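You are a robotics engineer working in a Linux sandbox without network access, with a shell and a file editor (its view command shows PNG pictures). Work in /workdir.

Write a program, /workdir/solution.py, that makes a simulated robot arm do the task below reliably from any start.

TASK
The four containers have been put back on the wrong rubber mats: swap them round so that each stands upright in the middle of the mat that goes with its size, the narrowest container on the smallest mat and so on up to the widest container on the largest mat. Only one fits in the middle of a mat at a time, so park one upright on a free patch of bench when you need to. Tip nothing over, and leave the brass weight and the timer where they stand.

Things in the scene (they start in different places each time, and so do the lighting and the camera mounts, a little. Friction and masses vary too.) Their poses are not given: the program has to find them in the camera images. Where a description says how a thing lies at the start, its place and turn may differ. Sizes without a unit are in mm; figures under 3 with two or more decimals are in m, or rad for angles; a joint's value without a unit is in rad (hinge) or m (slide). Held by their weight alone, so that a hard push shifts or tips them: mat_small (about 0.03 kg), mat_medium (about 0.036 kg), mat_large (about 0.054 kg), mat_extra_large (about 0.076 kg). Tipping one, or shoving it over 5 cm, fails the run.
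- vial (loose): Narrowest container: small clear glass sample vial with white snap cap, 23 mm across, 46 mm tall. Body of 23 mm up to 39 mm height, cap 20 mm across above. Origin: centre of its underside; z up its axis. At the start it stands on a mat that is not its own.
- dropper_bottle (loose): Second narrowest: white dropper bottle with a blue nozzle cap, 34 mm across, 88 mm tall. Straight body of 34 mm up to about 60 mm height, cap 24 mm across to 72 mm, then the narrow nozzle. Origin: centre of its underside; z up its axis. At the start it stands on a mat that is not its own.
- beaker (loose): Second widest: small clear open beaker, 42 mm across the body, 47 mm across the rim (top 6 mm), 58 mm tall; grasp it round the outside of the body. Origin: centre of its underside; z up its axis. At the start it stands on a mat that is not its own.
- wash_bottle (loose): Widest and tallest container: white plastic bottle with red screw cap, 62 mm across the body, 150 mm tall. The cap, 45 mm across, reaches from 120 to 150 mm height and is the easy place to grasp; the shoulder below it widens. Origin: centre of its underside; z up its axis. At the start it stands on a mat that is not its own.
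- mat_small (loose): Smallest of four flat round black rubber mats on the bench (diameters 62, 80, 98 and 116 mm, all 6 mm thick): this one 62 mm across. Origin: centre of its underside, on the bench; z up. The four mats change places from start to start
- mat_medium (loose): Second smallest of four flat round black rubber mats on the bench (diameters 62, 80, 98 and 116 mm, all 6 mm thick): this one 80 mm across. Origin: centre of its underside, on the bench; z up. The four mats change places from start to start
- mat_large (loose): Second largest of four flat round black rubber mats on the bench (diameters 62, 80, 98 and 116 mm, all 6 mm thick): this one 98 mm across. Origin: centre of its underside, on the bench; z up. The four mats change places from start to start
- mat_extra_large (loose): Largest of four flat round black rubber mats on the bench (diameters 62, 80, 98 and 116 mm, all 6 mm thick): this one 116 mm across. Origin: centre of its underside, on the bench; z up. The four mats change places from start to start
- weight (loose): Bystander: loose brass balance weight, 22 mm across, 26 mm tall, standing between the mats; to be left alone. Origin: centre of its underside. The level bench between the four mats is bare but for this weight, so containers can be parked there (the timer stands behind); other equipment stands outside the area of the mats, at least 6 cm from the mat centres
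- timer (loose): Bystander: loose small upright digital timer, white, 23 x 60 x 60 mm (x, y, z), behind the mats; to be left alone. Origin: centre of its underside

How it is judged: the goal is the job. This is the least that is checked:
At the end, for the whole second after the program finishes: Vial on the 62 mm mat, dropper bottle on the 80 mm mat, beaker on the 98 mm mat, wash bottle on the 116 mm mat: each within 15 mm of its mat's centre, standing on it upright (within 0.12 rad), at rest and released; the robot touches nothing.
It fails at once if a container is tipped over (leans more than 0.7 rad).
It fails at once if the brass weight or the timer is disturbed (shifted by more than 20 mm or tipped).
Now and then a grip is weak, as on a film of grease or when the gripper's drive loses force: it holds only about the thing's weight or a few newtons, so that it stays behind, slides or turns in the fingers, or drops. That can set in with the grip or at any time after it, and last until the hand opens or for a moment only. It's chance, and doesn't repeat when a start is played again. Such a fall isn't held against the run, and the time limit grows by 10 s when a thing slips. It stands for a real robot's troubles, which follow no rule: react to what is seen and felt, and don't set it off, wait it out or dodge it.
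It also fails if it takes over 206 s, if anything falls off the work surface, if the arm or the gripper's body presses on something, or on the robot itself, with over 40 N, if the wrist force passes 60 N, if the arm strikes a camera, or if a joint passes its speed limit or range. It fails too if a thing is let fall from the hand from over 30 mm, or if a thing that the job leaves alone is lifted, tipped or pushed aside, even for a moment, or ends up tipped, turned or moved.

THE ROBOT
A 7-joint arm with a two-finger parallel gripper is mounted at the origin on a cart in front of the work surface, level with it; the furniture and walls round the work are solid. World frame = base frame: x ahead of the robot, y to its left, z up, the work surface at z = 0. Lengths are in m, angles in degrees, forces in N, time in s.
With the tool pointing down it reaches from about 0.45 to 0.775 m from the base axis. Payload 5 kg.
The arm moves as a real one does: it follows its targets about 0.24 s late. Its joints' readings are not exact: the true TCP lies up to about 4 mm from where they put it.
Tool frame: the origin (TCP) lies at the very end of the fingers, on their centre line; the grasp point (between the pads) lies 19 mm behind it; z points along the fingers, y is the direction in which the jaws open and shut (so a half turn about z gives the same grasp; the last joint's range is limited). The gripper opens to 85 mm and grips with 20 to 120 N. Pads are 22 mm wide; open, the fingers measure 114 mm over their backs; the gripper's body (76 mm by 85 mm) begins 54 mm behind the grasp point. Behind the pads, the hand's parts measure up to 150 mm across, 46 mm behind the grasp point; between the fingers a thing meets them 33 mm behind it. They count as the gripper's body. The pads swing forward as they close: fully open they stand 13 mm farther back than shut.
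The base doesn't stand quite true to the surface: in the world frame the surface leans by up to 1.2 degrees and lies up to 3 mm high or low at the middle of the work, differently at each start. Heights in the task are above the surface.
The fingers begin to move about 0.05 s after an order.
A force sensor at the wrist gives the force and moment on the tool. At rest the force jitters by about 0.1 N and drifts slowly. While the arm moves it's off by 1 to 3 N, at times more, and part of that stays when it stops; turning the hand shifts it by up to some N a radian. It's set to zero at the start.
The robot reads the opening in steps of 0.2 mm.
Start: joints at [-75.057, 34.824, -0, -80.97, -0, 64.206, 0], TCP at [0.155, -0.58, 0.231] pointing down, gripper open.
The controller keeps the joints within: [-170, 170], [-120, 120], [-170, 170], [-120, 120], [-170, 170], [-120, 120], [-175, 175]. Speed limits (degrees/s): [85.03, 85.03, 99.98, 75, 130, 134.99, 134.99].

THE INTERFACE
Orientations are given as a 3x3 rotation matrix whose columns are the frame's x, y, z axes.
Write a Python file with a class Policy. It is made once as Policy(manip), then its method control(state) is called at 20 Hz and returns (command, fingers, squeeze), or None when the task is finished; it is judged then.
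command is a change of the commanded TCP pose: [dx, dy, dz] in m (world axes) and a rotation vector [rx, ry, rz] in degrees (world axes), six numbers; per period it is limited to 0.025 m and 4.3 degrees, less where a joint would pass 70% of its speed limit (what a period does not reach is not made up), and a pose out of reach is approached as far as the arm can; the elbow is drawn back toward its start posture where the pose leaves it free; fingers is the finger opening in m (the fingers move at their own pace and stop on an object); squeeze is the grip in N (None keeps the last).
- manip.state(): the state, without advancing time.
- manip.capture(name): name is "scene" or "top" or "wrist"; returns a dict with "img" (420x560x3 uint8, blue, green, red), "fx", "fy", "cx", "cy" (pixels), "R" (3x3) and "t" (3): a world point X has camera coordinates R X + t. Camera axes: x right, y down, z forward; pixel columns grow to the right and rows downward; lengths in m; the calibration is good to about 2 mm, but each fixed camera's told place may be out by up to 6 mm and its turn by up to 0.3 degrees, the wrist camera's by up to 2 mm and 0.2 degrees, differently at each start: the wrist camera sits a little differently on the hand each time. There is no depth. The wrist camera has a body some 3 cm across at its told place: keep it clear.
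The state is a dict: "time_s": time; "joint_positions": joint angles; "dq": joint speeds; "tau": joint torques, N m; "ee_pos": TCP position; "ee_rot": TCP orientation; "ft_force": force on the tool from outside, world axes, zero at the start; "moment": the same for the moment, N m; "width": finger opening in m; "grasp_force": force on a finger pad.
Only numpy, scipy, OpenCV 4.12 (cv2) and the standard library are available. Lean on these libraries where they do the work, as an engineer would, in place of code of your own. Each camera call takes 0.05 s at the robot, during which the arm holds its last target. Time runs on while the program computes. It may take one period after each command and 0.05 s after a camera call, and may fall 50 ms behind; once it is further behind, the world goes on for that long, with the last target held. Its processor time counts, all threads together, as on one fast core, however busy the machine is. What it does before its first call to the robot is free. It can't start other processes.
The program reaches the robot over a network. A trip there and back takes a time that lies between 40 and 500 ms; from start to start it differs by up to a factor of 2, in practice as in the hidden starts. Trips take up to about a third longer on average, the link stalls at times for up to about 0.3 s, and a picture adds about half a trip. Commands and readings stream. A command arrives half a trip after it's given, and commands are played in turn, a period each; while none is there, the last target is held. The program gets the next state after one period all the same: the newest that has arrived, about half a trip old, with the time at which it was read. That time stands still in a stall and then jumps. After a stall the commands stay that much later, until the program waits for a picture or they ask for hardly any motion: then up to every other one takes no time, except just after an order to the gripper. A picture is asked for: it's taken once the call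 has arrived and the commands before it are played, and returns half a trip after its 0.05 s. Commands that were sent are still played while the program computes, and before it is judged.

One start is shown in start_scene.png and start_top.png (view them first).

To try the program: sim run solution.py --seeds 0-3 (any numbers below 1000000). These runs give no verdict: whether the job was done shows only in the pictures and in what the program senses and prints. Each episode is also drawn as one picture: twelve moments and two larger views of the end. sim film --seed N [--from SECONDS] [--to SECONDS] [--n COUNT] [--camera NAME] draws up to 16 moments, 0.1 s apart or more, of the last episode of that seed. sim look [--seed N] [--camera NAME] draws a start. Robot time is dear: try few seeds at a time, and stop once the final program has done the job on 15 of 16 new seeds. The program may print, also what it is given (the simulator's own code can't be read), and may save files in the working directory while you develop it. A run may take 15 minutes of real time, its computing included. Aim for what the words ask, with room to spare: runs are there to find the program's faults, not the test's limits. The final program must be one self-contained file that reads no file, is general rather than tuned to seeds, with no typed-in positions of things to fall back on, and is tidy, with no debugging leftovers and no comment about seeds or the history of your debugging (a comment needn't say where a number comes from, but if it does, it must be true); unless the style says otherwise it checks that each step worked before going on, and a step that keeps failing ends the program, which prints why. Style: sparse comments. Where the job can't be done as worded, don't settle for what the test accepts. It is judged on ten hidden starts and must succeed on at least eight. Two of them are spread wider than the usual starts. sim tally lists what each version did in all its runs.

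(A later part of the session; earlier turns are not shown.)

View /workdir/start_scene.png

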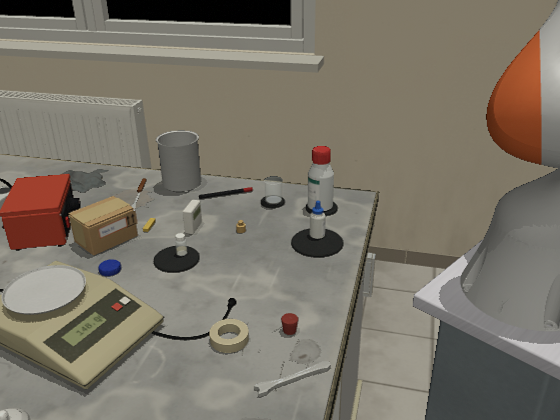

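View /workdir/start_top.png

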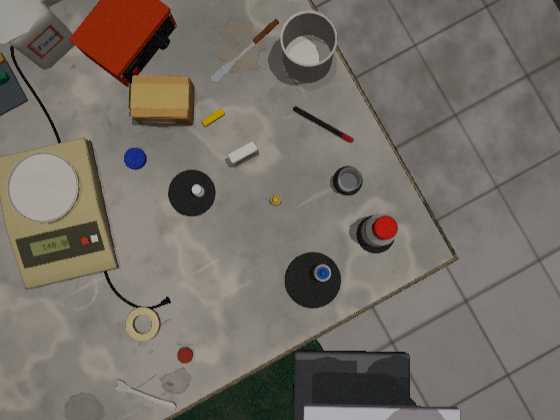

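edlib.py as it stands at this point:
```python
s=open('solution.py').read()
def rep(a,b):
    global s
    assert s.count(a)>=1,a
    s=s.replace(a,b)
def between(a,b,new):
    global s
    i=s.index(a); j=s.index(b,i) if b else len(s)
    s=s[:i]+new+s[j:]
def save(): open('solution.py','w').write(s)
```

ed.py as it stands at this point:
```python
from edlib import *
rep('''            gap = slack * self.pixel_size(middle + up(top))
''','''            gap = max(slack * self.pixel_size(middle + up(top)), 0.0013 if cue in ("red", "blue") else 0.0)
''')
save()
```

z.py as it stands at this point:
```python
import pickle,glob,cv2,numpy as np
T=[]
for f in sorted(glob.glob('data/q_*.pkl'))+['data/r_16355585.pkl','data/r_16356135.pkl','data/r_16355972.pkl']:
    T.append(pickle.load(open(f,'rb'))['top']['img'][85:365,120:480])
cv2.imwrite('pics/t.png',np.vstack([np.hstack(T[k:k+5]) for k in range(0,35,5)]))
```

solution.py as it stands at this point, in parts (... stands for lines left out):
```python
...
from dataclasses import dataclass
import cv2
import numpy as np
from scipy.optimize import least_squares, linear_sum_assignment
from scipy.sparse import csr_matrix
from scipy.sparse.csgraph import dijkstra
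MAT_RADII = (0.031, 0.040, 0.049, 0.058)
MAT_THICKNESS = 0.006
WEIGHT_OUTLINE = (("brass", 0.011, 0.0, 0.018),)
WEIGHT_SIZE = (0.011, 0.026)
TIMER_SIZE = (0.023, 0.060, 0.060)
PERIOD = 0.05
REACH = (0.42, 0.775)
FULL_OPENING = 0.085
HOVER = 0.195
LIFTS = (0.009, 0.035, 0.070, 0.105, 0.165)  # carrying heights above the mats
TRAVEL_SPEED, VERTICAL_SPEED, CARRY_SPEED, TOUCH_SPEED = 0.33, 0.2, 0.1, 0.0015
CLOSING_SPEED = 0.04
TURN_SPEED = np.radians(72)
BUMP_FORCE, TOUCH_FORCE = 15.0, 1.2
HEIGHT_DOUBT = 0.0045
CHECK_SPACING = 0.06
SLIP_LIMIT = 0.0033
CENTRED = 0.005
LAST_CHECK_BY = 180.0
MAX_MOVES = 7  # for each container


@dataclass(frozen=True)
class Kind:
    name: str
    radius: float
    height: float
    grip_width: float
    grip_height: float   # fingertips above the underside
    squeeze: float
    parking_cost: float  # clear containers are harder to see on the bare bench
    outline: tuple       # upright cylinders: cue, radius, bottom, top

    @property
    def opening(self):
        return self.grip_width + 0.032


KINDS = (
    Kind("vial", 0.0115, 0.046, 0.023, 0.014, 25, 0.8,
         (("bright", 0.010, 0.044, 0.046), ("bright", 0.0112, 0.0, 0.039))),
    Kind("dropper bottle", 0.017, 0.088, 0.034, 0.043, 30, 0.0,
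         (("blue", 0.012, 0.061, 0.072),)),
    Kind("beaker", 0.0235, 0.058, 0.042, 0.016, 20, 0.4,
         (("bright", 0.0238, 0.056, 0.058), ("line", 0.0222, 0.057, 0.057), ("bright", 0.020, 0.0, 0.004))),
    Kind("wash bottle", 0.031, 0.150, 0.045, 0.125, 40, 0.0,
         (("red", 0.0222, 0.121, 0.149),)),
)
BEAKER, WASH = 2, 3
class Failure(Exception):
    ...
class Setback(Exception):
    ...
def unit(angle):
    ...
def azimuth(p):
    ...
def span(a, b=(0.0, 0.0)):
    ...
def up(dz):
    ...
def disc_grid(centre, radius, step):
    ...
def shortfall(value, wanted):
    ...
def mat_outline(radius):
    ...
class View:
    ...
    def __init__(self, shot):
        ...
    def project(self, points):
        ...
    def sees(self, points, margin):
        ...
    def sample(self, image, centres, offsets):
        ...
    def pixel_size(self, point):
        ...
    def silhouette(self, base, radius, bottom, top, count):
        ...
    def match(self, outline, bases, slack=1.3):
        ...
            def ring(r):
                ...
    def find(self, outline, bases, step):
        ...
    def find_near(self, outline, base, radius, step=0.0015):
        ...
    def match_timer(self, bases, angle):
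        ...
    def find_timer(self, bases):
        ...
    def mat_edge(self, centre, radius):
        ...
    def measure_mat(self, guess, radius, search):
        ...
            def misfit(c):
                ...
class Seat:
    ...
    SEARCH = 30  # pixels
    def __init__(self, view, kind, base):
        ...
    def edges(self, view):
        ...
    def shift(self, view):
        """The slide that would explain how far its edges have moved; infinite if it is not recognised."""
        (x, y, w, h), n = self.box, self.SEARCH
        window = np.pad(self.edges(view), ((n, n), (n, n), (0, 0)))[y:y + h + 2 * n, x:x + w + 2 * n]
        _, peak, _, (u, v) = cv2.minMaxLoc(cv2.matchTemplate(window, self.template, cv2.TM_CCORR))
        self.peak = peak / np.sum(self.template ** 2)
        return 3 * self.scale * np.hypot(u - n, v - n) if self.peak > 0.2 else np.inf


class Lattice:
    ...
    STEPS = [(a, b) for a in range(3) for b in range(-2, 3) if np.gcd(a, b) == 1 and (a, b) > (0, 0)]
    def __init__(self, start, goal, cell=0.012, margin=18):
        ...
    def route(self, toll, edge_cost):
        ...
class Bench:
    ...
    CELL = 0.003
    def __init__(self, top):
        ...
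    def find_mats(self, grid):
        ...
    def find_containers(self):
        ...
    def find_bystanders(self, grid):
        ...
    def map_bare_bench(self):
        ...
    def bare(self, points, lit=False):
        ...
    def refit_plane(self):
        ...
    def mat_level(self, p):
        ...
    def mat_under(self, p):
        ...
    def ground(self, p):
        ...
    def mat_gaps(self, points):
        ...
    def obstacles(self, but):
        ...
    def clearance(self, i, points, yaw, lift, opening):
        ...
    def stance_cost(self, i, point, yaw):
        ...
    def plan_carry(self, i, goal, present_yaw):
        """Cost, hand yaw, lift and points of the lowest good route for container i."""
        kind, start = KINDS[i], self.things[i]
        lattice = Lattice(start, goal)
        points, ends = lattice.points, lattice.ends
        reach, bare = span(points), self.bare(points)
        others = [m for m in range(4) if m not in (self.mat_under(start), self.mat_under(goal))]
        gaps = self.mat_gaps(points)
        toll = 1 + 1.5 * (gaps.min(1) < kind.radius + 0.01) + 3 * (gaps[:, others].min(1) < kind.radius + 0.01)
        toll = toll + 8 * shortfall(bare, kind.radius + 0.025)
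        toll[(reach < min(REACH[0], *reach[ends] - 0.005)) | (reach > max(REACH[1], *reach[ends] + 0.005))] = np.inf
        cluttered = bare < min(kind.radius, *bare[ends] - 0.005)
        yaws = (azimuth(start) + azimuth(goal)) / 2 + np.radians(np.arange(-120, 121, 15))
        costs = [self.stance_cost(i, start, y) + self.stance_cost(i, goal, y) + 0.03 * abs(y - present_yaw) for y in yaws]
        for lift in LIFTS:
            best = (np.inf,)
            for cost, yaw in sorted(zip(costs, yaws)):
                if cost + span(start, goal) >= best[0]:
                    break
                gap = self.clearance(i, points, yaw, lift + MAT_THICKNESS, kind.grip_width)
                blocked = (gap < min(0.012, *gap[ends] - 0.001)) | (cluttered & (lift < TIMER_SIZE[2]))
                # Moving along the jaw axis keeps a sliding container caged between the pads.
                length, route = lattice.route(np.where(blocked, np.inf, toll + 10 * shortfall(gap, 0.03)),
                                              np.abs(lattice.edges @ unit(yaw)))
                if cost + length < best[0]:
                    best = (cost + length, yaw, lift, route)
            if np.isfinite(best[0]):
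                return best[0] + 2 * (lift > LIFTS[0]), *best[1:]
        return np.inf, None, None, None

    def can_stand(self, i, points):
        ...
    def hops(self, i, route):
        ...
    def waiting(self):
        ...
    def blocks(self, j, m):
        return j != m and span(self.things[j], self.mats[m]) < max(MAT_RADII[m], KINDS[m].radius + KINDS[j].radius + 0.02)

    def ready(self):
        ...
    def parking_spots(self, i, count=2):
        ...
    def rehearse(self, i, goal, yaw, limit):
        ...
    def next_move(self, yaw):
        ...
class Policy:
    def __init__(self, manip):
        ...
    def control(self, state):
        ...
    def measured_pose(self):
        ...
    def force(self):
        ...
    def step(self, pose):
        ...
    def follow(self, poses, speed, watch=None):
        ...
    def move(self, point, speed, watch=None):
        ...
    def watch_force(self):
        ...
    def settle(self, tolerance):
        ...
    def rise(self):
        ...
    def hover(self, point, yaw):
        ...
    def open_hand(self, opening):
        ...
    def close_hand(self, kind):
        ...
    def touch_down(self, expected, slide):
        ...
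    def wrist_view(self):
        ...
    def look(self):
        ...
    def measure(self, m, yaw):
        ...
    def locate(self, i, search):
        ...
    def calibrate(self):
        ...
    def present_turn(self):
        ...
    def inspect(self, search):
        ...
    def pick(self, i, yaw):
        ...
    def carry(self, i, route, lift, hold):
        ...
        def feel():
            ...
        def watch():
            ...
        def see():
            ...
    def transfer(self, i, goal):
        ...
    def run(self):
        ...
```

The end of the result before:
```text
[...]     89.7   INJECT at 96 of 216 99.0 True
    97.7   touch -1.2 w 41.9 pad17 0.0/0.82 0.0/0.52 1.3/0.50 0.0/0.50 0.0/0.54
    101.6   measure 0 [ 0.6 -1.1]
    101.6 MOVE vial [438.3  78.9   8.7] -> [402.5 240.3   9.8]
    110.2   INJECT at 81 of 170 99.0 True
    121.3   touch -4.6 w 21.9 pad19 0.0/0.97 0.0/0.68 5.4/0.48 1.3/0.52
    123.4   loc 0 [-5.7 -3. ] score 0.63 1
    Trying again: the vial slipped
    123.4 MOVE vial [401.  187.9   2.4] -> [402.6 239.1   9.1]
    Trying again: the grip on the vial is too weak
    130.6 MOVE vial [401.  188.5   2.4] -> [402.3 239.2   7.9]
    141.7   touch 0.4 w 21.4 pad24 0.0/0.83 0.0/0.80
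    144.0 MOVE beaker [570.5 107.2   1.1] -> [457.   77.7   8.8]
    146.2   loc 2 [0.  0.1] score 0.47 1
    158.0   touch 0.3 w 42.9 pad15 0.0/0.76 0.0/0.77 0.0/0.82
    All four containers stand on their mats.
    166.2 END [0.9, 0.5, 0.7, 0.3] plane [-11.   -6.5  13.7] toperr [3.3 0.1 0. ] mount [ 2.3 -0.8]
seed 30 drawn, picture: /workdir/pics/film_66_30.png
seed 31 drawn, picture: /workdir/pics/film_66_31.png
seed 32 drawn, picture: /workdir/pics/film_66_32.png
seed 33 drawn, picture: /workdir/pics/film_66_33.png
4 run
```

```bash
cd /workdir; cat > fp.py <<'E'
from solution import *
import pickle,glob
R={i:[] for i in range(4)}; T=[]
for f in glob.glob('data/r_18*.pkl'):
    d=pickle.load(open(f,'rb'))
    for t,e in d['ev']:
        if e[0]=='locate':
            i=e[1]; v=View(d['shots'][e[3]][2]); o=KINDS[i].outline; p,s=v.find_near(o,e[2],.02); g=disc_grid(p,.065,.0015)
            s2=v.find(o,g[span(g,p)>.008],.0015)[1]; R[i].append((round(s,2),round(s2,2)))
            if i in(0,2) and s<(.55 if i else .72): T.append(cv2.putText(cv2.resize(d['shots'][e[3]][2]['img'][150:290,210:350],(280,280)),'%.2f %.2f'%(s,s2),(2,14),0,.5,(0,255,0)))
for i in R: print(i,len(R[i]),sorted(R[i])[:10],'\n  least margin',sorted(R[i],key=lambda x:x[0]-x[1])[:6])
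T=T[:24]
while len(T)%6: T.append(T[0]*0)
cv2.imwrite('pics/t.png',np.vstack([np.hstack(T[k:k+6]) for k in range(0,len(T),6)]))
E
python3 fp.py; sed -n '/^class Policy/,$p' solution.py
```

View /workdir/pics/t.png

```text
0 43 [(0.62, 0.32), (0.62, 0.32), (0.64, 0.36), (0.64, 0.38), (0.64, 0.38), (0.71, 0.4), (0.72, 0.39), (0.75, 0.37), (0.77, 0.38), (0.8, 0.4)] 
  least margin [(0.64, 0.38), (0.64, 0.38), (0.64, 0.36), (0.62, 0.32), (0.62, 0.32), (0.71, 0.4)]
1 53 [(0.91, 0.18), (0.92, 0.16), (0.93, 0.15), (0.93, 0.18), (0.93, 0.18), (0.94, 0.17), (0.94, 0.19), (0.95, 0.15), (0.95, 0.17), (0.95, 0.17)] 
  least margin [(0.91, 0.18), (0.95, 0.21), (0.93, 0.18), (0.94, 0.19), (0.93, 0.18), (0.96, 0.21)]
2 41 [(0.47, 0.12), (0.47, 0.16), (0.48, 0.17), (0.55, 0.19), (0.56, 0.13), (0.56, 0.18), (0.57, 0.18), (0.62, 0.16), (0.64, 0.16), (0.72, 0.21)] 
  least margin [(0.47, 0.16), (0.48, 0.17), (0.47, 0.12), (0.55, 0.19), (0.56, 0.18), (0.57, 0.18)]
3 44 [(0.66, 0.18), (0.71, 0.2), (0.76, 0.19), (0.78, 0.18), (0.78, 0.2), (0.79, 0.19), (0.81, 0.16), (0.85, 0.19), (0.86, 0.17), (0.86, 0.17)] 
  least margin [(0.66, 0.18), (0.71, 0.2), (0.76, 0.19), (0.78, 0.2), (0.78, 0.18), (0.79, 0.19)]
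class Policy:
    def __init__(self, manip):
        self.manip = manip
        self.steps = self.run()
        self.fingers, self.squeeze = FULL_OPENING, 30.0
        self.state = self.pose = self.bench = None
        self.unsure = {}                # mats still to be measured by the wrist camera, with the radius to search
        self.mount_error = np.zeros(2)  # of the wrist camera, across and along the jaw axis

    def control(self, state):
        self.state = state
        try:
            return next(self.steps, None)
        except Failure as reason:
            print(f"Giving up: {reason}")
            return None

    # Motion. `pose` is the commanded x, y, z and yaw of the downward-pointing tool.

    def measured_pose(self):
        yaw = azimuth(np.asarray(self.state["ee_rot"])[:, 0])
        if self.pose is not None:
            yaw += 2 * np.pi * np.round((self.pose[3] - yaw) / (2 * np.pi))
        return np.r_[self.state["ee_pos"], yaw]

    def force(self):
        return np.array(self.state["ft_force"])

    def step(self, pose):
        change, self.pose = pose - self.pose, pose
        return np.r_[change[:3], 0, 0, np.degrees(change[3])], self.fingers, self.squeeze

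    def follow(self, poses, speed, watch=None):
        """Run through closely spaced poses with a smooth start and stop, calling `watch` at each step."""
        poses = np.vstack([self.pose, poses])
        change = np.diff(poses, axis=0)
        # Reaching out and turning the wrist against the base are what tax the joints' speed.
        times = np.max([np.linalg.norm(change[:, :3], axis=1) / speed,
                        np.abs(np.diff(span(poses))) / (0.4 * TRAVEL_SPEED),
                        np.abs(change[:, 3]) / TURN_SPEED,
                        np.abs(change[:, 3] - np.diff(azimuth(poses))) / TURN_SPEED], axis=0)
        times = np.r_[0, np.cumsum(times)]
        cruise = int(times[-1] / PERIOD) + 1
        rates = np.convolve(np.ones(cruise), np.ones(min(7, cruise + 2)))
        for t in np.cumsum(rates) / rates.sum() * times[-1]:
            yield self.step(np.array([np.interp(t, times, c) for c in poses.T]))
            if watch:
                watch()

    def move(self, point, speed, watch=None):
        yield from self.follow([np.r_[point, self.pose[3]]], speed, watch)

    def watch_force(self):
        if np.linalg.norm(self.force()) > BUMP_FORCE:
            raise Setback("the hand met something")

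    def settle(self, tolerance):
        """Wait for the arm to arrive, making up for any motion that the controller cut short."""
        goal = self.pose
        for _ in range(3):
            deadline = self.state["time_s"] + 2.5
            while self.state["time_s"] < deadline:
                error = self.measured_pose() - goal
                if np.linalg.norm(error[:3]) < tolerance and abs(error[3]) < 10 * tolerance:
                    return
                yield self.step(goal)
            self.pose = self.measured_pose()
            yield from self.follow([goal], CARRY_SPEED)
        raise Failure("the arm does not reach its target")

    def rise(self):
        height = self.bench.mat_level(self.pose)[2] + HOVER
        if self.pose[2] < height - 0.02:
            yield from self.move(np.r_[self.pose[:2], height], VERTICAL_SPEED)

    def hover(self, point, yaw):
        """Swing round the base, above everything, to look down on a point."""
        yield from self.rise()
        goal = self.bench.mat_level(point) + up(HOVER)
        r, a, z, turn = np.linspace([span(self.pose), azimuth(self.pose), *self.pose[2:]],
                                    [span(goal), azimuth(goal), goal[2], yaw], 30).T
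        if span(self.pose, goal) > 0.002 or abs(yaw - self.pose[3]) > 0.01:
            yield from self.follow(np.c_[r * np.cos(a), r * np.sin(a), z, turn], TRAVEL_SPEED)
        yield from self.settle(0.003)

    def open_hand(self, opening):
        self.fingers = opening
        deadline = self.state["time_s"] + 4
        while self.state["width"] < opening - 0.004:
            if self.state["time_s"] > deadline:
                raise Failure("the hand does not open")
            yield self.step(self.pose)

    def close_hand(self, kind):
        self.squeeze = kind.squeeze
        while self.fingers > kind.grip_width - 0.006:
            self.fingers -= CLOSING_SPEED * PERIOD
            yield self.step(self.pose)
        self.fingers = 0.0
        deadline = self.state["time_s"] + 4
        width, since = self.state["width"], self.state["time_s"]
        while self.state["time_s"] < deadline:
            yield self.step(self.pose)
            if abs(self.state["width"] - width) > 0.0005 or width > kind.opening - 0.005:
                width, since = self.state["width"], self.state["time_s"]
            elif self.state["time_s"] > since + 0.35:
                break
        if not -0.005 < self.state["width"] - kind.grip_width < 0.007:
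            raise Setback(f"the fingers closed to {1000 * self.state['width']:.0f} mm on the {kind.name}")
        if self.state["grasp_force"] < 0.3 * kind.squeeze:
            raise Setback(f"the grip on the {kind.name} is too weak")

    def touch_down(self, expected, slide):
        """Lower the load, which may have slid in the hand, until the wrist feels it land."""
        start = expected + HEIGHT_DOUBT + slide
        if start < self.pose[2]:
            yield from self.move(np.r_[self.pose[:2], start], 0.04)
        yield from self.settle(0.0008)
        rest = min(self.force()[2], 3.0)
        deadline = self.state["time_s"] + (self.pose[2] - expected + HEIGHT_DOUBT) / TOUCH_SPEED + 1
        while self.state["time_s"] < deadline:
            if self.force()[2] - rest > TOUCH_FORCE:
                yield self.step(np.r_[self.pose[:2], self.state["ee_pos"][2], self.pose[3]])
                return
            sink = TOUCH_SPEED * PERIOD if self.pose[2] > expected - HEIGHT_DOUBT else 0.0
            yield self.step(self.pose - [0, 0, sink, 0])

    # Looking.

    def wrist_view(self):
        shot = self.manip.capture("wrist")
        error = self.mount_error[0] * unit(self.pose[3]) + self.mount_error[1] * unit(self.pose[3] + np.pi / 2)
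        return View({**shot, "t": np.asarray(shot["t"]) + np.asarray(shot["R"]) @ error})

    def look(self):
        """Take a wrist picture, and update the bench's height and the mat below the hand."""
        bench, view = self.bench, self.wrist_view()
        for m, radius in enumerate(MAT_RADII):
            distance = span(bench.mats[m], self.pose)
            if distance > 0.2 or not view.sees(bench.mats[m], 30):
                continue
            centre, share = view.measure_mat(bench.mat_level(bench.mats[m]), radius, self.unsure.get(m, 0.008))
            if share < 0.5:
                continue
            bench.height_samples.append((centre, share ** 2 * radius / MAT_RADII[-1] / (1 + (distance / 0.15) ** 2)))
            bench.refit_plane()
            if distance < radius + 0.05:
                bench.mats[m] = centre
                self.unsure.pop(m, None)
        return view

    def measure(self, m, yaw):
        for turn in (0.0, 0.7, -0.7):
            yield from self.hover(self.bench.mats[m], azimuth(self.bench.mats[m]) + yaw + turn)
            self.look()
            if m not in self.unsure:
                return
        raise Failure(f"the wrist camera does not find the {2000 * MAT_RADII[m]:.0f} mm mat")

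    def locate(self, i, search):
        """Find container i below the hand; if it is hard to make out, look again from another side."""
        bench, kind = self.bench, KINDS[i]
        for turn in (0.0, 1.0, -1.0):
            if turn:
                yield from self.hover(bench.things[i], azimuth(bench.things[i]) + turn)
                search += 0.025
            view = self.look()
            found, _ = view.find_near(kind.outline, bench.ground(bench.things[i]), search)
            found, score = view.find_near(kind.outline, bench.ground(found), 0.004)
            if score > 0.36:
                bench.things[i] = found
                return
        raise Failure(f"the {kind.name} is not to be seen standing upright")

    def calibrate(self):
        """Look at the largest mat from two sides, to find the sideways errors of both cameras."""
        bench, seen, turns = self.bench, [], []
        for yaw in np.radians([-75, 45]):
            self.unsure = dict.fromkeys(range(4), 0.025)
            yield from self.measure(3, yaw)
            seen.append(complex(*bench.mats[3, :2]))
            turns.append(np.exp(1j * self.pose[3]))
        error = (seen[1] - seen[0]) / (turns[1] - turns[0])
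        offset = seen[0] - error * turns[0] - complex(*bench.top_mats[3, :2])
        self.mount_error = np.array([error.real, error.imag])
        bench.top_error = np.array([offset.real, offset.imag, 0])
        bench.mats = bench.top_mats + bench.top_error
        bench.things += bench.top_error
        self.unsure = dict.fromkeys(range(3), 0.012)

    def present_turn(self):
        return np.clip(self.pose[3] - azimuth(self.pose), -1.5, 1.5)

    def inspect(self, search):
        """Visit every container with the wrist camera, nearest first."""
        bench, left = self.bench, set(range(4))
        while left:
            i = min(left, key=lambda i: span(bench.things[i], self.pose))
            left.remove(i)
            yield from self.hover(bench.things[i], azimuth(bench.things[i]) + self.present_turn())
            yield from self.locate(i, search)

    # The job.

    def pick(self, i, yaw):
        """Come down over container i and grip it; returns the fingertips' height above its underside."""
        kind, base = KINDS[i], self.bench.things[i]
        yield from self.follow([np.r_[base[:2], self.pose[2] - 0.01, yaw], np.r_[base + up(kind.height + 0.007), yaw]],
                               VERTICAL_SPEED)
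        try:
            # Gripped too deep, the beaker's rim jams the finger links: start high and feel for the body.
            for hold in kind.grip_height - np.array([0.0, 0.003, 0.006]):
                yield from self.open_hand(kind.opening)
                yield from self.move(base + up(hold), 0.06, self.watch_force)
                yield from self.settle(0.001)
                yield from self.close_hand(kind)
                if i != BEAKER or self.state["width"] < kind.grip_width + 0.001:
                    break
        except Setback:
            yield from self.open_hand(kind.opening)
            yield from self.rise()
            raise
        return hold

    def carry(self, i, route, lift, hold):
        """Lift and carry the gripped container, watching that it stays put in the hand.

        Stops where it can be set down; returns the setback, if any, and how far it may have slid.
        """
        bench, kind = self.bench, KINDS[i]
        seat = Seat(self.wrist_view(), kind, bench.things[i])
        width, pad_force = self.state["width"], self.state["grasp_force"]

        def feel():
            if self.state["grasp_force"] < 0.7 * pad_force or abs(self.state["width"] - width) > 0.003:
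                raise Setback(f"the grip on the {kind.name} gave way")

        def watch():
            feel()
            self.watch_force()

        def see():
            if seat.shift(self.wrist_view()) > SLIP_LIMIT:
                raise Setback(f"the {kind.name} slipped")

        hops, poses = bench.hops(i, route), None
        try:
            yield from self.move(bench.mat_level(route[0]) + up(hold + LIFTS[0]), 0.04, feel)
            yield from self.settle(0.003)
            see()
            for hop in hops if lift == LIFTS[0] else [np.vstack(hops)]:
                poses = np.c_[hop + up(hold + lift), np.full(len(hop), self.pose[3])]
                yield from self.follow(poses, CARRY_SPEED, watch)
                see()
        except Setback as setback:
            if poses is not None:
                flat = bench.can_stand(i, poses) & (lift == LIFTS[0])
                flat[[0, -1]] = True
                here, stops = span(poses, self.pose).argmin(), np.flatnonzero(flat)
                stop = stops[np.abs(stops - here).argmin()]
                if stop != here:
                    way = np.sign(stop - here)
                    yield from self.follow(poses[np.arange(here, stop + way, way)], CARRY_SPEED / 2)
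            return setback, min(seat.shift(self.wrist_view()) + 0.002, 0.035)
        return None, 0.0

    def transfer(self, i, goal):
        """Move container i to the goal. After a setback it is left standing wherever it got to."""
        bench, kind = self.bench, KINDS[i]
        _, yaw, lift, route = bench.plan_carry(i, goal, self.pose[3])
        self.fingers = kind.opening
        yield from self.hover(bench.things[i], yaw)
        yield from self.locate(i, 0.006)
        if span(route[0], bench.things[i]) > 0.008 or abs(self.pose[3] - yaw) > 0.01:
            raise Setback(f"the {kind.name} was not seen where expected")
        route[0] = bench.things[i]
        hold = yield from self.pick(i, yaw)
        setback, slide = yield from self.carry(i, route, lift, hold)
        if setback:
            near = np.flatnonzero(bench.mat_gaps(self.pose) < kind.radius + 0.02)
            self.unsure.update(dict.fromkeys(near, 0.05))
        if self.state["width"] > kind.grip_width / 2:
            yield from self.touch_down(bench.ground(self.pose)[2] + hold, slide)
            yield from self.open_hand(kind.opening)
        bench.things[i] = bench.ground(self.pose)
        yield from self.hover(bench.things[i], yaw)
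        yield from self.open_hand(kind.opening)
        yield from self.locate(i, 0.04 if setback else 0.008)
        if setback:
            raise setback

    def run(self):
        self.pose = self.measured_pose()
        bench = self.bench = Bench(View(self.manip.capture("top")))
        yield from self.calibrate()
        yield from self.inspect(0.012)
        measured = [m for m in range(4) if m not in self.unsure]
        bench.top_error = (bench.mats - bench.top_mats)[measured].mean(0) * [1, 1, 0]
        moves = [0] * 4
        while bench.waiting():
            for m in set(bench.ready()) & set(self.unsure):
                if bench.mat_under(bench.things[m]) != m:
                    yield from self.measure(m, self.present_turn())
            i, goal = bench.next_move(self.pose[3])
            moves[i] += 1
            if moves[i] > MAX_MOVES:
                raise Failure(f"the {KINDS[i].name} is still not in place after {MAX_MOVES} moves")
            try:
                yield from self.transfer(i, goal)
            except Setback as reason:
                print(f"Trying again: {reason}")
            if not bench.waiting() and self.state["time_s"] < LAST_CHECK_BY:
                yield from self.inspect(0.008)
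        print("All four containers stand on their mats.")
```

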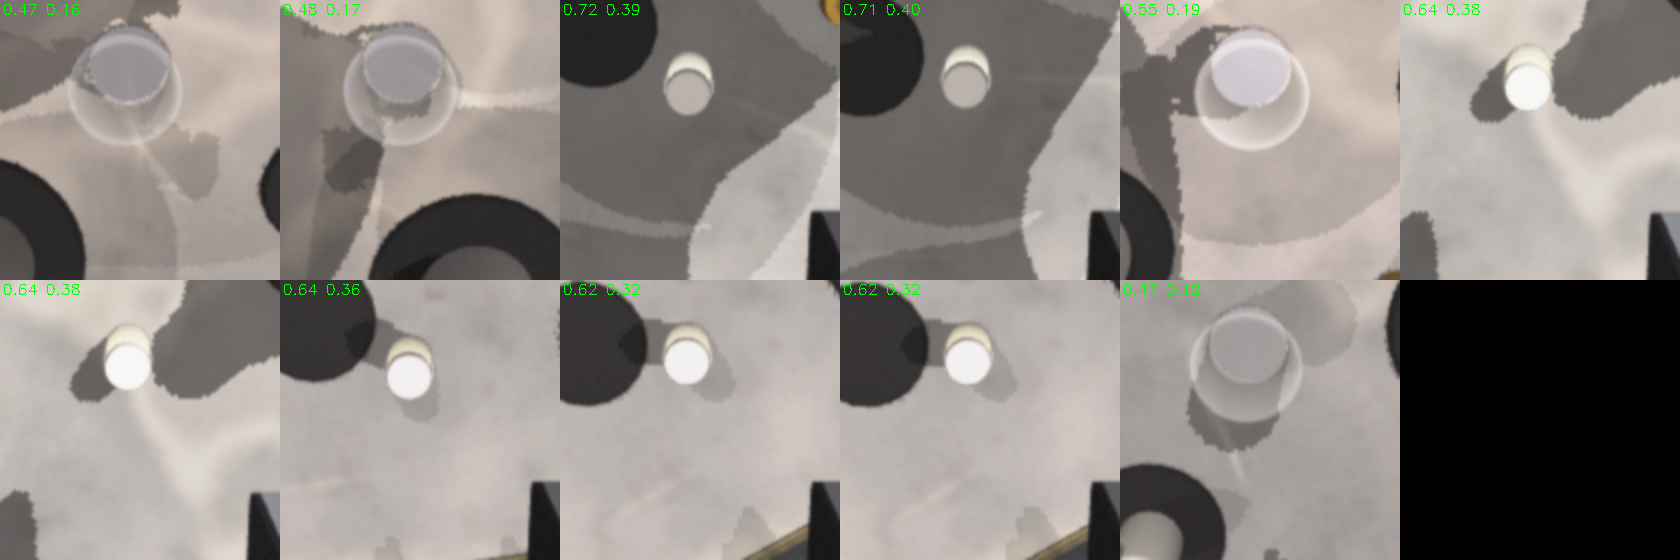

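```bash
cd /workdir; cat > ed.py <<'E'
from edlib import *
rep("    outline: tuple ","    least_score: float   # of an outline match that is believed\n    outline: tuple ")
rep("25, 0.8,","25, 0.8, 0.43,"); rep("30, 0.0,","30, 0.0, 0.5,"); rep("20, 0.4,","20, 0.4, 0.28,"); rep("40, 0.0,","40, 0.0, 0.38,")
rep("score > 0.36","score > kind.least_score")
rep('''        deadline = self.state["time_s"] + 4
        width, since''','''        deadline = self.state["time_s"] + 2.5
        width, since''')
rep("width > kind.opening - 0.005:\n                width, since","width > kind.grip_width + 0.007:\n                width, since")
rep('''        if span(route[0], bench.things[i]) > 0.008 or abs(self.pose[3] - yaw) > 0.01:
            raise Setback(f"the {kind.name} was not seen where expected")
''','''        if span(route[0], bench.things[i]) > 0.008:
            raise Setback(f"the {kind.name} was not where expected")
        if abs(self.pose[3] - yaw) > 0.01:
            yield from self.hover(bench.things[i], yaw)
''')
rep("            if poses is not None:\n","            if poses is not None and self.holds(kind):\n")
rep('''        if self.state["width"] > kind.grip_width / 2:
''','''        if self.holds(kind):
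''')
rep("    def touch_down(",'''    def holds(self, kind):
        return self.state["width"] > kind.grip_width / 2

    def touch_down(''')
rep("        return j != m and span(self.things[j], self.mats[m]) < max(MAT_RADII[m], KINDS[m].radius + KINDS[j].radius + 0.02)","        room = max(MAT_RADII[m], KINDS[m].radius + KINDS[j].radius + 0.02)\n        return j != m and span(self.things[j], self.mats[m]) < room")
rep("        costs = [self.stance_cost(i, start, y) + self.stance_cost(i, goal, y) + 0.03 * abs(y - present_yaw) for y in yaws]","        costs = [self.stance_cost(i, start, y) + self.stance_cost(i, goal, y) + 0.03 * abs(y - present_yaw)\n                 for y in yaws]")
rep("        self.peak = peak / np.sum(self.template ** 2)\n        return 3 * self.scale * np.hypot(u - n, v - n) if self.peak > 0.2 else np.inf","        if peak < 0.2 * np.sum(self.template ** 2):\n            return np.inf\n        return 3 * self.scale * np.hypot(u - n, v - n)")
rep("MAX_MOVES = 7  # for each container","MAX_MOVES = 8  # for each container")
rep("bench, seen, turns = self.bench, [], []","bench, seen, turns = self.bench, [], []  # horizontal vectors as complex numbers")
save()
E
python3 ed.py; awk 'length>120' solution.py; sed -n '1,/^class Policy/p' solution.py | sed -n '1,110p'; sim run solution.py --seeds 200-203
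```

```text
"""Sort four containers onto the rubber mats that match their size.

The overhead camera gives the layout, the wrist camera refines it. Containers are carried
just above the bench, round whatever stands in the way, and are watched in the hand: one
that slips is set down, found again and gripped anew.
"""
from dataclasses import dataclass

import cv2
import numpy as np
from scipy.optimize import least_squares, linear_sum_assignment
from scipy.sparse import csr_matrix
from scipy.sparse.csgraph import dijkstra

MAT_RADII = (0.031, 0.040, 0.049, 0.058)
MAT_THICKNESS = 0.006
WEIGHT_OUTLINE = (("brass", 0.011, 0.0, 0.018),)
WEIGHT_SIZE = (0.011, 0.026)
TIMER_SIZE = (0.023, 0.060, 0.060)

PERIOD = 0.05
REACH = (0.42, 0.775)
FULL_OPENING = 0.085
HOVER = 0.195
LIFTS = (0.009, 0.035, 0.070, 0.105, 0.165)  # carrying heights above the mats
TRAVEL_SPEED, VERTICAL_SPEED, CARRY_SPEED, TOUCH_SPEED = 0.33, 0.2, 0.1, 0.0015
CLOSING_SPEED = 0.04
TURN_SPEED = np.radians(72)
BUMP_FORCE, TOUCH_FORCE = 15.0, 1.2
HEIGHT_DOUBT = 0.0045
CHECK_SPACING = 0.06
SLIP_LIMIT = 0.0033
CENTRED = 0.005
LAST_CHECK_BY = 180.0
MAX_MOVES = 8  # for each container


@dataclass(frozen=True)
class Kind:
    name: str
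    radius: float
    height: float
    grip_width: float
    grip_height: float   # fingertips above the underside
    squeeze: float
    parking_cost: float  # clear containers are harder to see on the bare bench
    least_score: float   # of an outline match that is believed
    outline: tuple       # upright cylinders: cue, radius, bottom, top

    @property
    def opening(self):
        return self.grip_width + 0.032


KINDS = (
    Kind("vial", 0.0115, 0.046, 0.023, 0.014, 25, 0.8, 0.43,
         (("bright", 0.010, 0.044, 0.046), ("bright", 0.0112, 0.0, 0.039))),
    Kind("dropper bottle", 0.017, 0.088, 0.034, 0.043, 30, 0.0, 0.5,
         (("blue", 0.012, 0.061, 0.072),)),
    Kind("beaker", 0.0235, 0.058, 0.042, 0.016, 20, 0.4, 0.28,
         (("bright", 0.0238, 0.056, 0.058), ("line", 0.0222, 0.057, 0.057), ("bright", 0.020, 0.0, 0.004))),
    Kind("wash bottle", 0.031, 0.150, 0.045, 0.125, 40, 0.0, 0.38,
         (("red", 0.0222, 0.121, 0.149),)),
)
BEAKER, WASH = 2, 3


class Failure(Exception):
    """The job cannot go on."""


class Setback(Exception):
    """A step went wrong and may be tried again."""


def unit(angle):
    return np.stack([np.cos(angle), np.sin(angle), np.zeros_like(angle)], -1)


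def azimuth(p):
    return np.arctan2(p[..., 1], p[..., 0])


def span(a, b=(0.0, 0.0)):
    """Horizontal distance."""
    return np.linalg.norm(np.asarray(a)[..., :2] - np.asarray(b)[..., :2], axis=-1)


def up(dz):
    return np.array([0.0, 0.0, dz])


def disc_grid(centre, radius, step):
    ticks = np.arange(-round(radius / step), round(radius / step) + 1) * step
    offsets = np.stack(np.meshgrid(ticks, ticks, [0.0]), -1).reshape(-1, 3)
    return centre + offsets[span(offsets) <= radius + 1e-9]


def shortfall(value, wanted):
    return np.maximum(1 - value / wanted, 0) ** 2


def mat_outline(radius):
    return (("dark", radius, -MAT_THICKNESS, 0.0),)


class View:
    """One calibrated picture, with the cue images that outlines are matched against."""

    def __init__(self, shot):
seed 200: ran (127.05 s, 1.09 s of it while the program computed)
  peaks (forces smoothed over 0.04 s; joint_speed as a share of its limit): {'wrist_N': 13.87, 'joint_speed': 0.49}
  printed:
    Trying again: the grip on the dropper bottle gave way
    All four containers stand on their mats.
seed 201: ran (142.22 s, 0.9 s of it while the program computed)
  peaks (forces smoothed over 0.04 s; joint_speed as a share of its limit): {'wrist_N': 16.22, 'joint_speed': 0.51}
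  printed:
    Trying again: the grip on the dropper bottle is too weak
    All four containers stand on their mats.
seed 202: ran (119.46 s, 1.48 s of it while the program computed)
  peaks (forces smoothed over 0.04 s; joint_speed as a share of its limit): {'wrist_N': 17.96, 'joint_speed': 0.49}
  printed:
    All four containers stand on their mats.
seed 203: ran (163.98 s, 1.22 s of it while the program computed)
  peaks (forces smoothed over 0.04 s; joint_speed as a share of its limit): {'wrist_N': 13.34, 'joint_speed': 0.52}
  printed:
    Trying again: the grip on the beaker gave way
    Trying again: the grip on the vial gave way
    All four containers stand on their mats.
seed 200 drawn, picture: /workdir/pics/film_70_200.png
seed 201 drawn, picture: /workdir/pics/film_70_201.png
seed 202 drawn, picture: /workdir/pics/film_70_202.png
seed 203 drawn, picture: /workdir/pics/film_70_203.png
4 run
```

```bash
cd /workdir; sim run solution.py --seeds 204-207 | grep -v drawn; sim run solution.py --seeds 208-211 | grep -v drawn
```

```text
seed 204: ran (118.58 s, 1.14 s of it while the program computed)
  peaks (forces smoothed over 0.04 s; joint_speed as a share of its limit): {'wrist_N': 15.36, 'joint_speed': 0.49}
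  printed:
    All four containers stand on their mats.
seed 205: ran (127.0 s, 0.87 s of it while the program computed)
  peaks (forces smoothed over 0.04 s; joint_speed as a share of its limit): {'wrist_N': 18.02, 'joint_speed': 0.49}
  printed:
    All four containers stand on their mats.
seed 206: ran (113.36 s, 1.23 s of it while the program computed)
  peaks (forces smoothed over 0.04 s; joint_speed as a share of its limit): {'wrist_N': 14.43, 'joint_speed': 0.51}
  printed:
    Trying again: the grip on the wash bottle gave way
    All four containers stand on their mats.
seed 207: ran (127.82 s, 1.38 s of it while the program computed)
  peaks (forces smoothed over 0.04 s; joint_speed as a share of its limit): {'wrist_N': 10.87, 'joint_speed': 0.49}
  printed:
    Trying again: the grip on the wash bottle is too weak
    All four containers stand on their mats.
4 run
seed 208: ran (112.3 s, 1.23 s of it while the program computed)
  peaks (forces smoothed over 0.04 s; joint_speed as a share of its limit): {'wrist_N': 10.62, 'joint_speed': 0.51}
  printed:
    All four containers stand on their mats.
seed 209: ran (112.18 s, 1.27 s of it while the program computed)
  peaks (forces smoothed over 0.04 s; joint_speed as a share of its limit): {'wrist_N': 16.71, 'joint_speed': 0.49}
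  printed:
    All four containers stand on their mats.
seed 210: ran (132.79 s, 1.11 s of it while the program computed)
  peaks (forces smoothed over 0.04 s; joint_speed as a share of its limit): {'wrist_N': 15.24, 'joint_speed': 0.49}
  printed:
    All four containers stand on their mats.
seed 211: ran (176.33 s, 1.17 s of it while the program computed)
  peaks (forces smoothed over 0.04 s; joint_speed as a share of its limit): {'wrist_N': 21.57, 'joint_speed': 0.5}
  printed:
    Trying again: the grip on the beaker gave way
    Trying again: the grip on the beaker is too weak
    Trying again: the grip on the dropper bottle gave way
    All four containers stand on their mats.
4 run
```

```bash
cd /workdir; sim run solution.py --seeds 212-215 | grep -v drawn; python3 - <<'E'
import cv2,glob,numpy as np
T=[]
for s in range(200,216):
    im=cv2.imread(glob.glob('pics/film_*_%d.png'%s)[0]); a=cv2.resize(im[450:675,900:1200][50:180,60:260],(480,312),interpolation=cv2.INTER_CUBIC); b=cv2.resize(im[675:,:600],(480,360))[:250]
    T.append(cv2.putText(np.vstack([a,b]),str(s),(4,20),0,.7,(0,255,0),2))
for k in (0,1): cv2.imwrite('pics/e%d.png'%k,np.vstack([np.hstack(T[8*k+j:8*k+j+4]) for j in (0,4)]))
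E
sim tally solution.py
```

View /workdir/pics/e0.png

View /workdir/pics/e1.png

```text
seed 212: ran (141.32 s, 1.18 s of it while the program computed)
  peaks (forces smoothed over 0.04 s; joint_speed as a share of its limit): {'wrist_N': 13.79, 'joint_speed': 0.49}
  printed:
    Trying again: the grip on the dropper bottle is too weak
    All four containers stand on their mats.
seed 213: ran (108.22 s, 1.31 s of it while the program computed)
  peaks (forces smoothed over 0.04 s; joint_speed as a share of its limit): {'wrist_N': 11.79, 'joint_speed': 0.49}
  printed:
    All four containers stand on their mats.
seed 214: ran (100.92 s, 1.2 s of it while the program computed)
  peaks (forces smoothed over 0.04 s; joint_speed as a share of its limit): {'wrist_N': 11.17, 'joint_speed': 0.49}
  printed:
    All four containers stand on their mats.
seed 215: ran (107.85 s, 1.52 s of it while the program computed)
  peaks (forces smoothed over 0.04 s; joint_speed as a share of its limit): {'wrist_N': 13.23, 'joint_speed': 0.49}
  printed:
    Trying again: the dropper bottle slipped
    All four containers stand on their mats.
4 run
version 1, probe.py: 8 runs, on seeds 0-7; peak wrist force 0 N, highest fall 0 mm, largest shift of a thing to be left alone 0 mm
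version 2, probe2.py: 4 runs, on seeds 10-13; peak wrist force 2 N, highest fall 0 mm, largest shift of a thing to be left alone 0 mm
version 3, dev.py: 3 runs, on seeds 0-2; peak wrist force 33 N, highest fall 0 mm, largest shift of a thing to be left alone 0 mm
version 4, dev.py: 4 runs, on seeds 20-23; peak wrist force 16 N, highest fall 5 mm, largest shift of a thing to be left alone 0 mm
version 5, probe.py: 32 runs, on seeds 100-131; peak wrist force 0 N, highest fall 0 mm, largest shift of a thing to be left alone 0 mm
version 6, dev.py: 4 runs, on seeds 20,23-25; peak wrist force 32 N, highest fall 0 mm, largest shift of a thing to be left alone 0 mm
version 7, dev2.py: 2 runs, on seeds 24-25; peak wrist force 60 N, highest fall 0 mm, largest shift of a thing to be left alone 0 mm
version 8, dev2.py: 1 runs, on seeds 25; peak wrist force 9 N, highest fall 0 mm, largest shift of a thing to be left alone 0 mm
version 9, dev.py: 4 runs, on seeds 24,26-28; peak wrist force 16 N, highest fall 0 mm, largest shift of a thing to be left alone 0 mm
version 10, dev2.py: 4 runs, on seeds 30-33; peak wrist force 20 N, highest fall 7 mm, largest shift of a thing to be left alone 0 mm
version 11, solution.py as it stands: 16 runs, on seeds 200-215; peak wrist force 22 N, highest fall 0 mm, largest shift of a thing to be left alone 0 mm
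```

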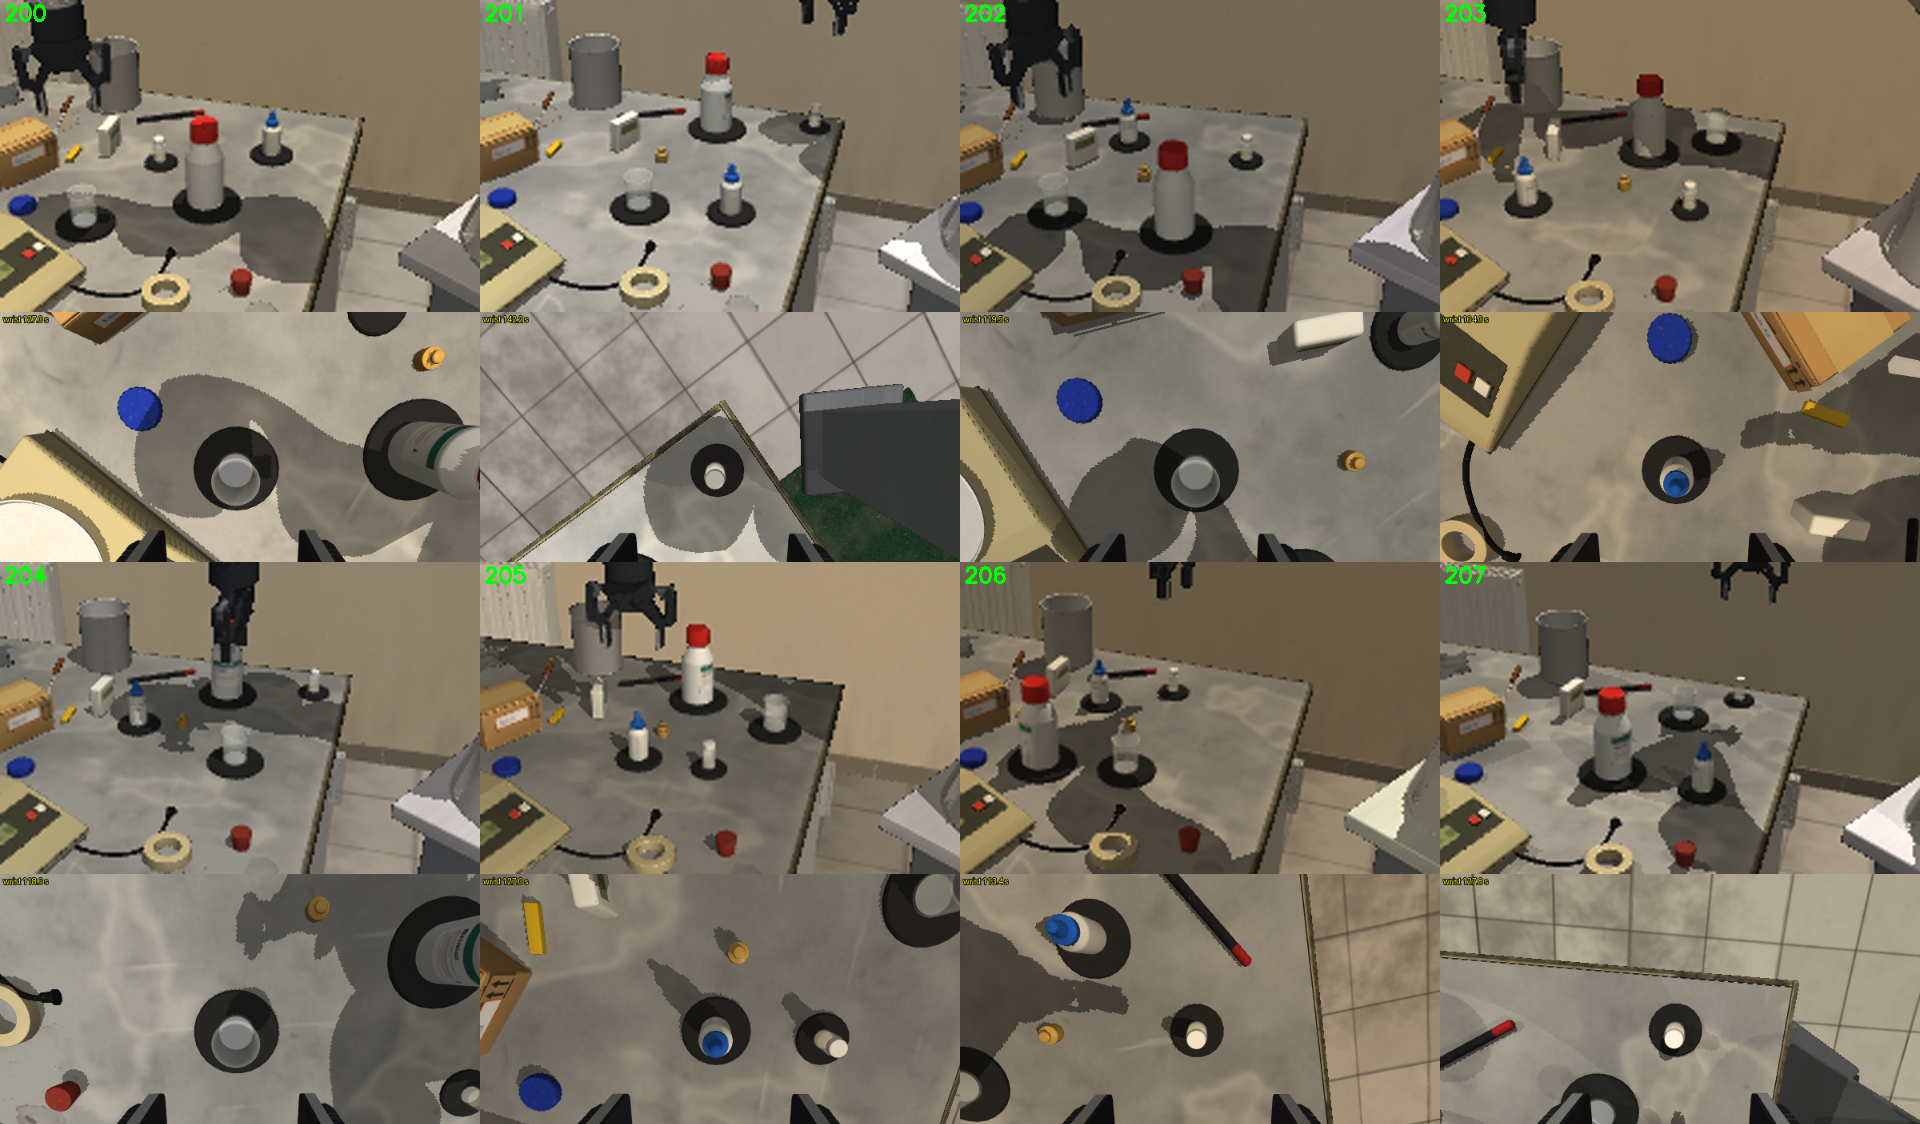

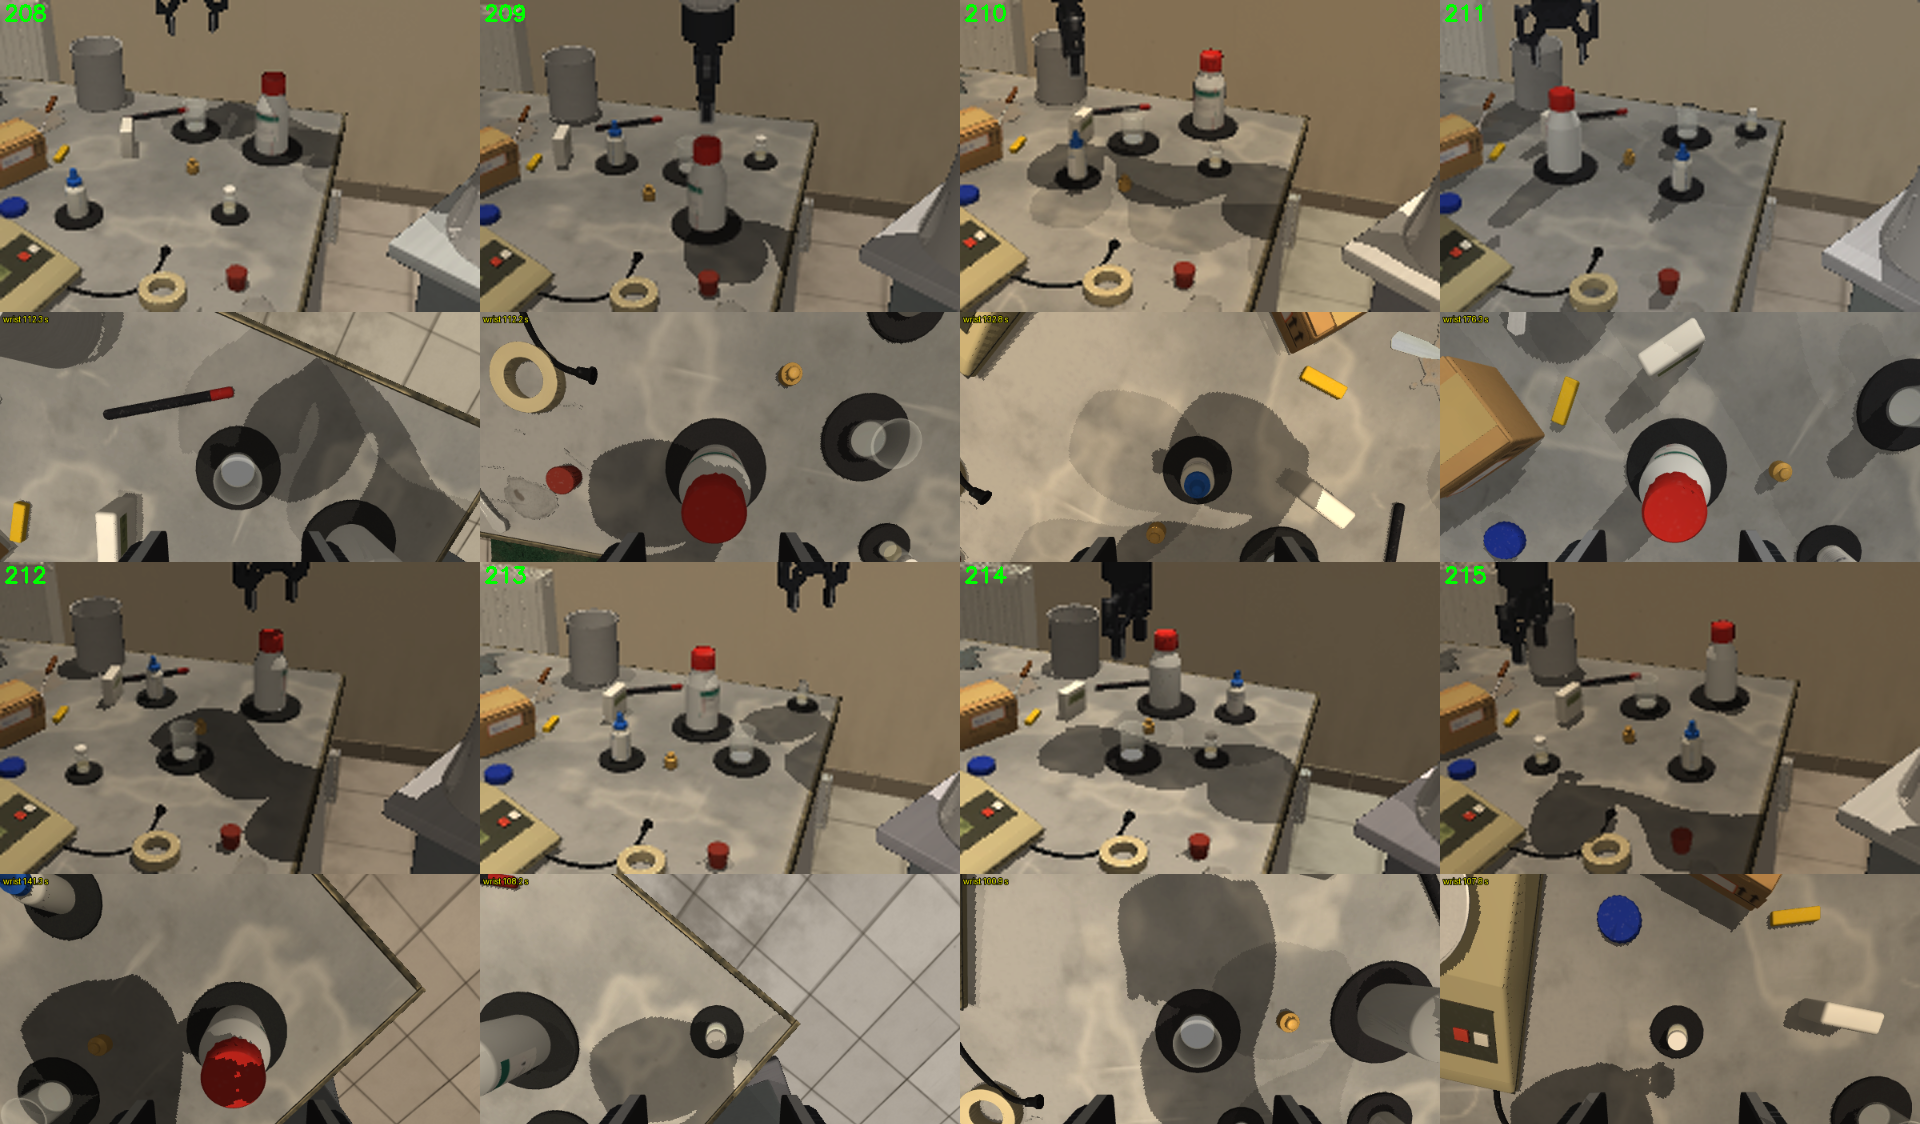

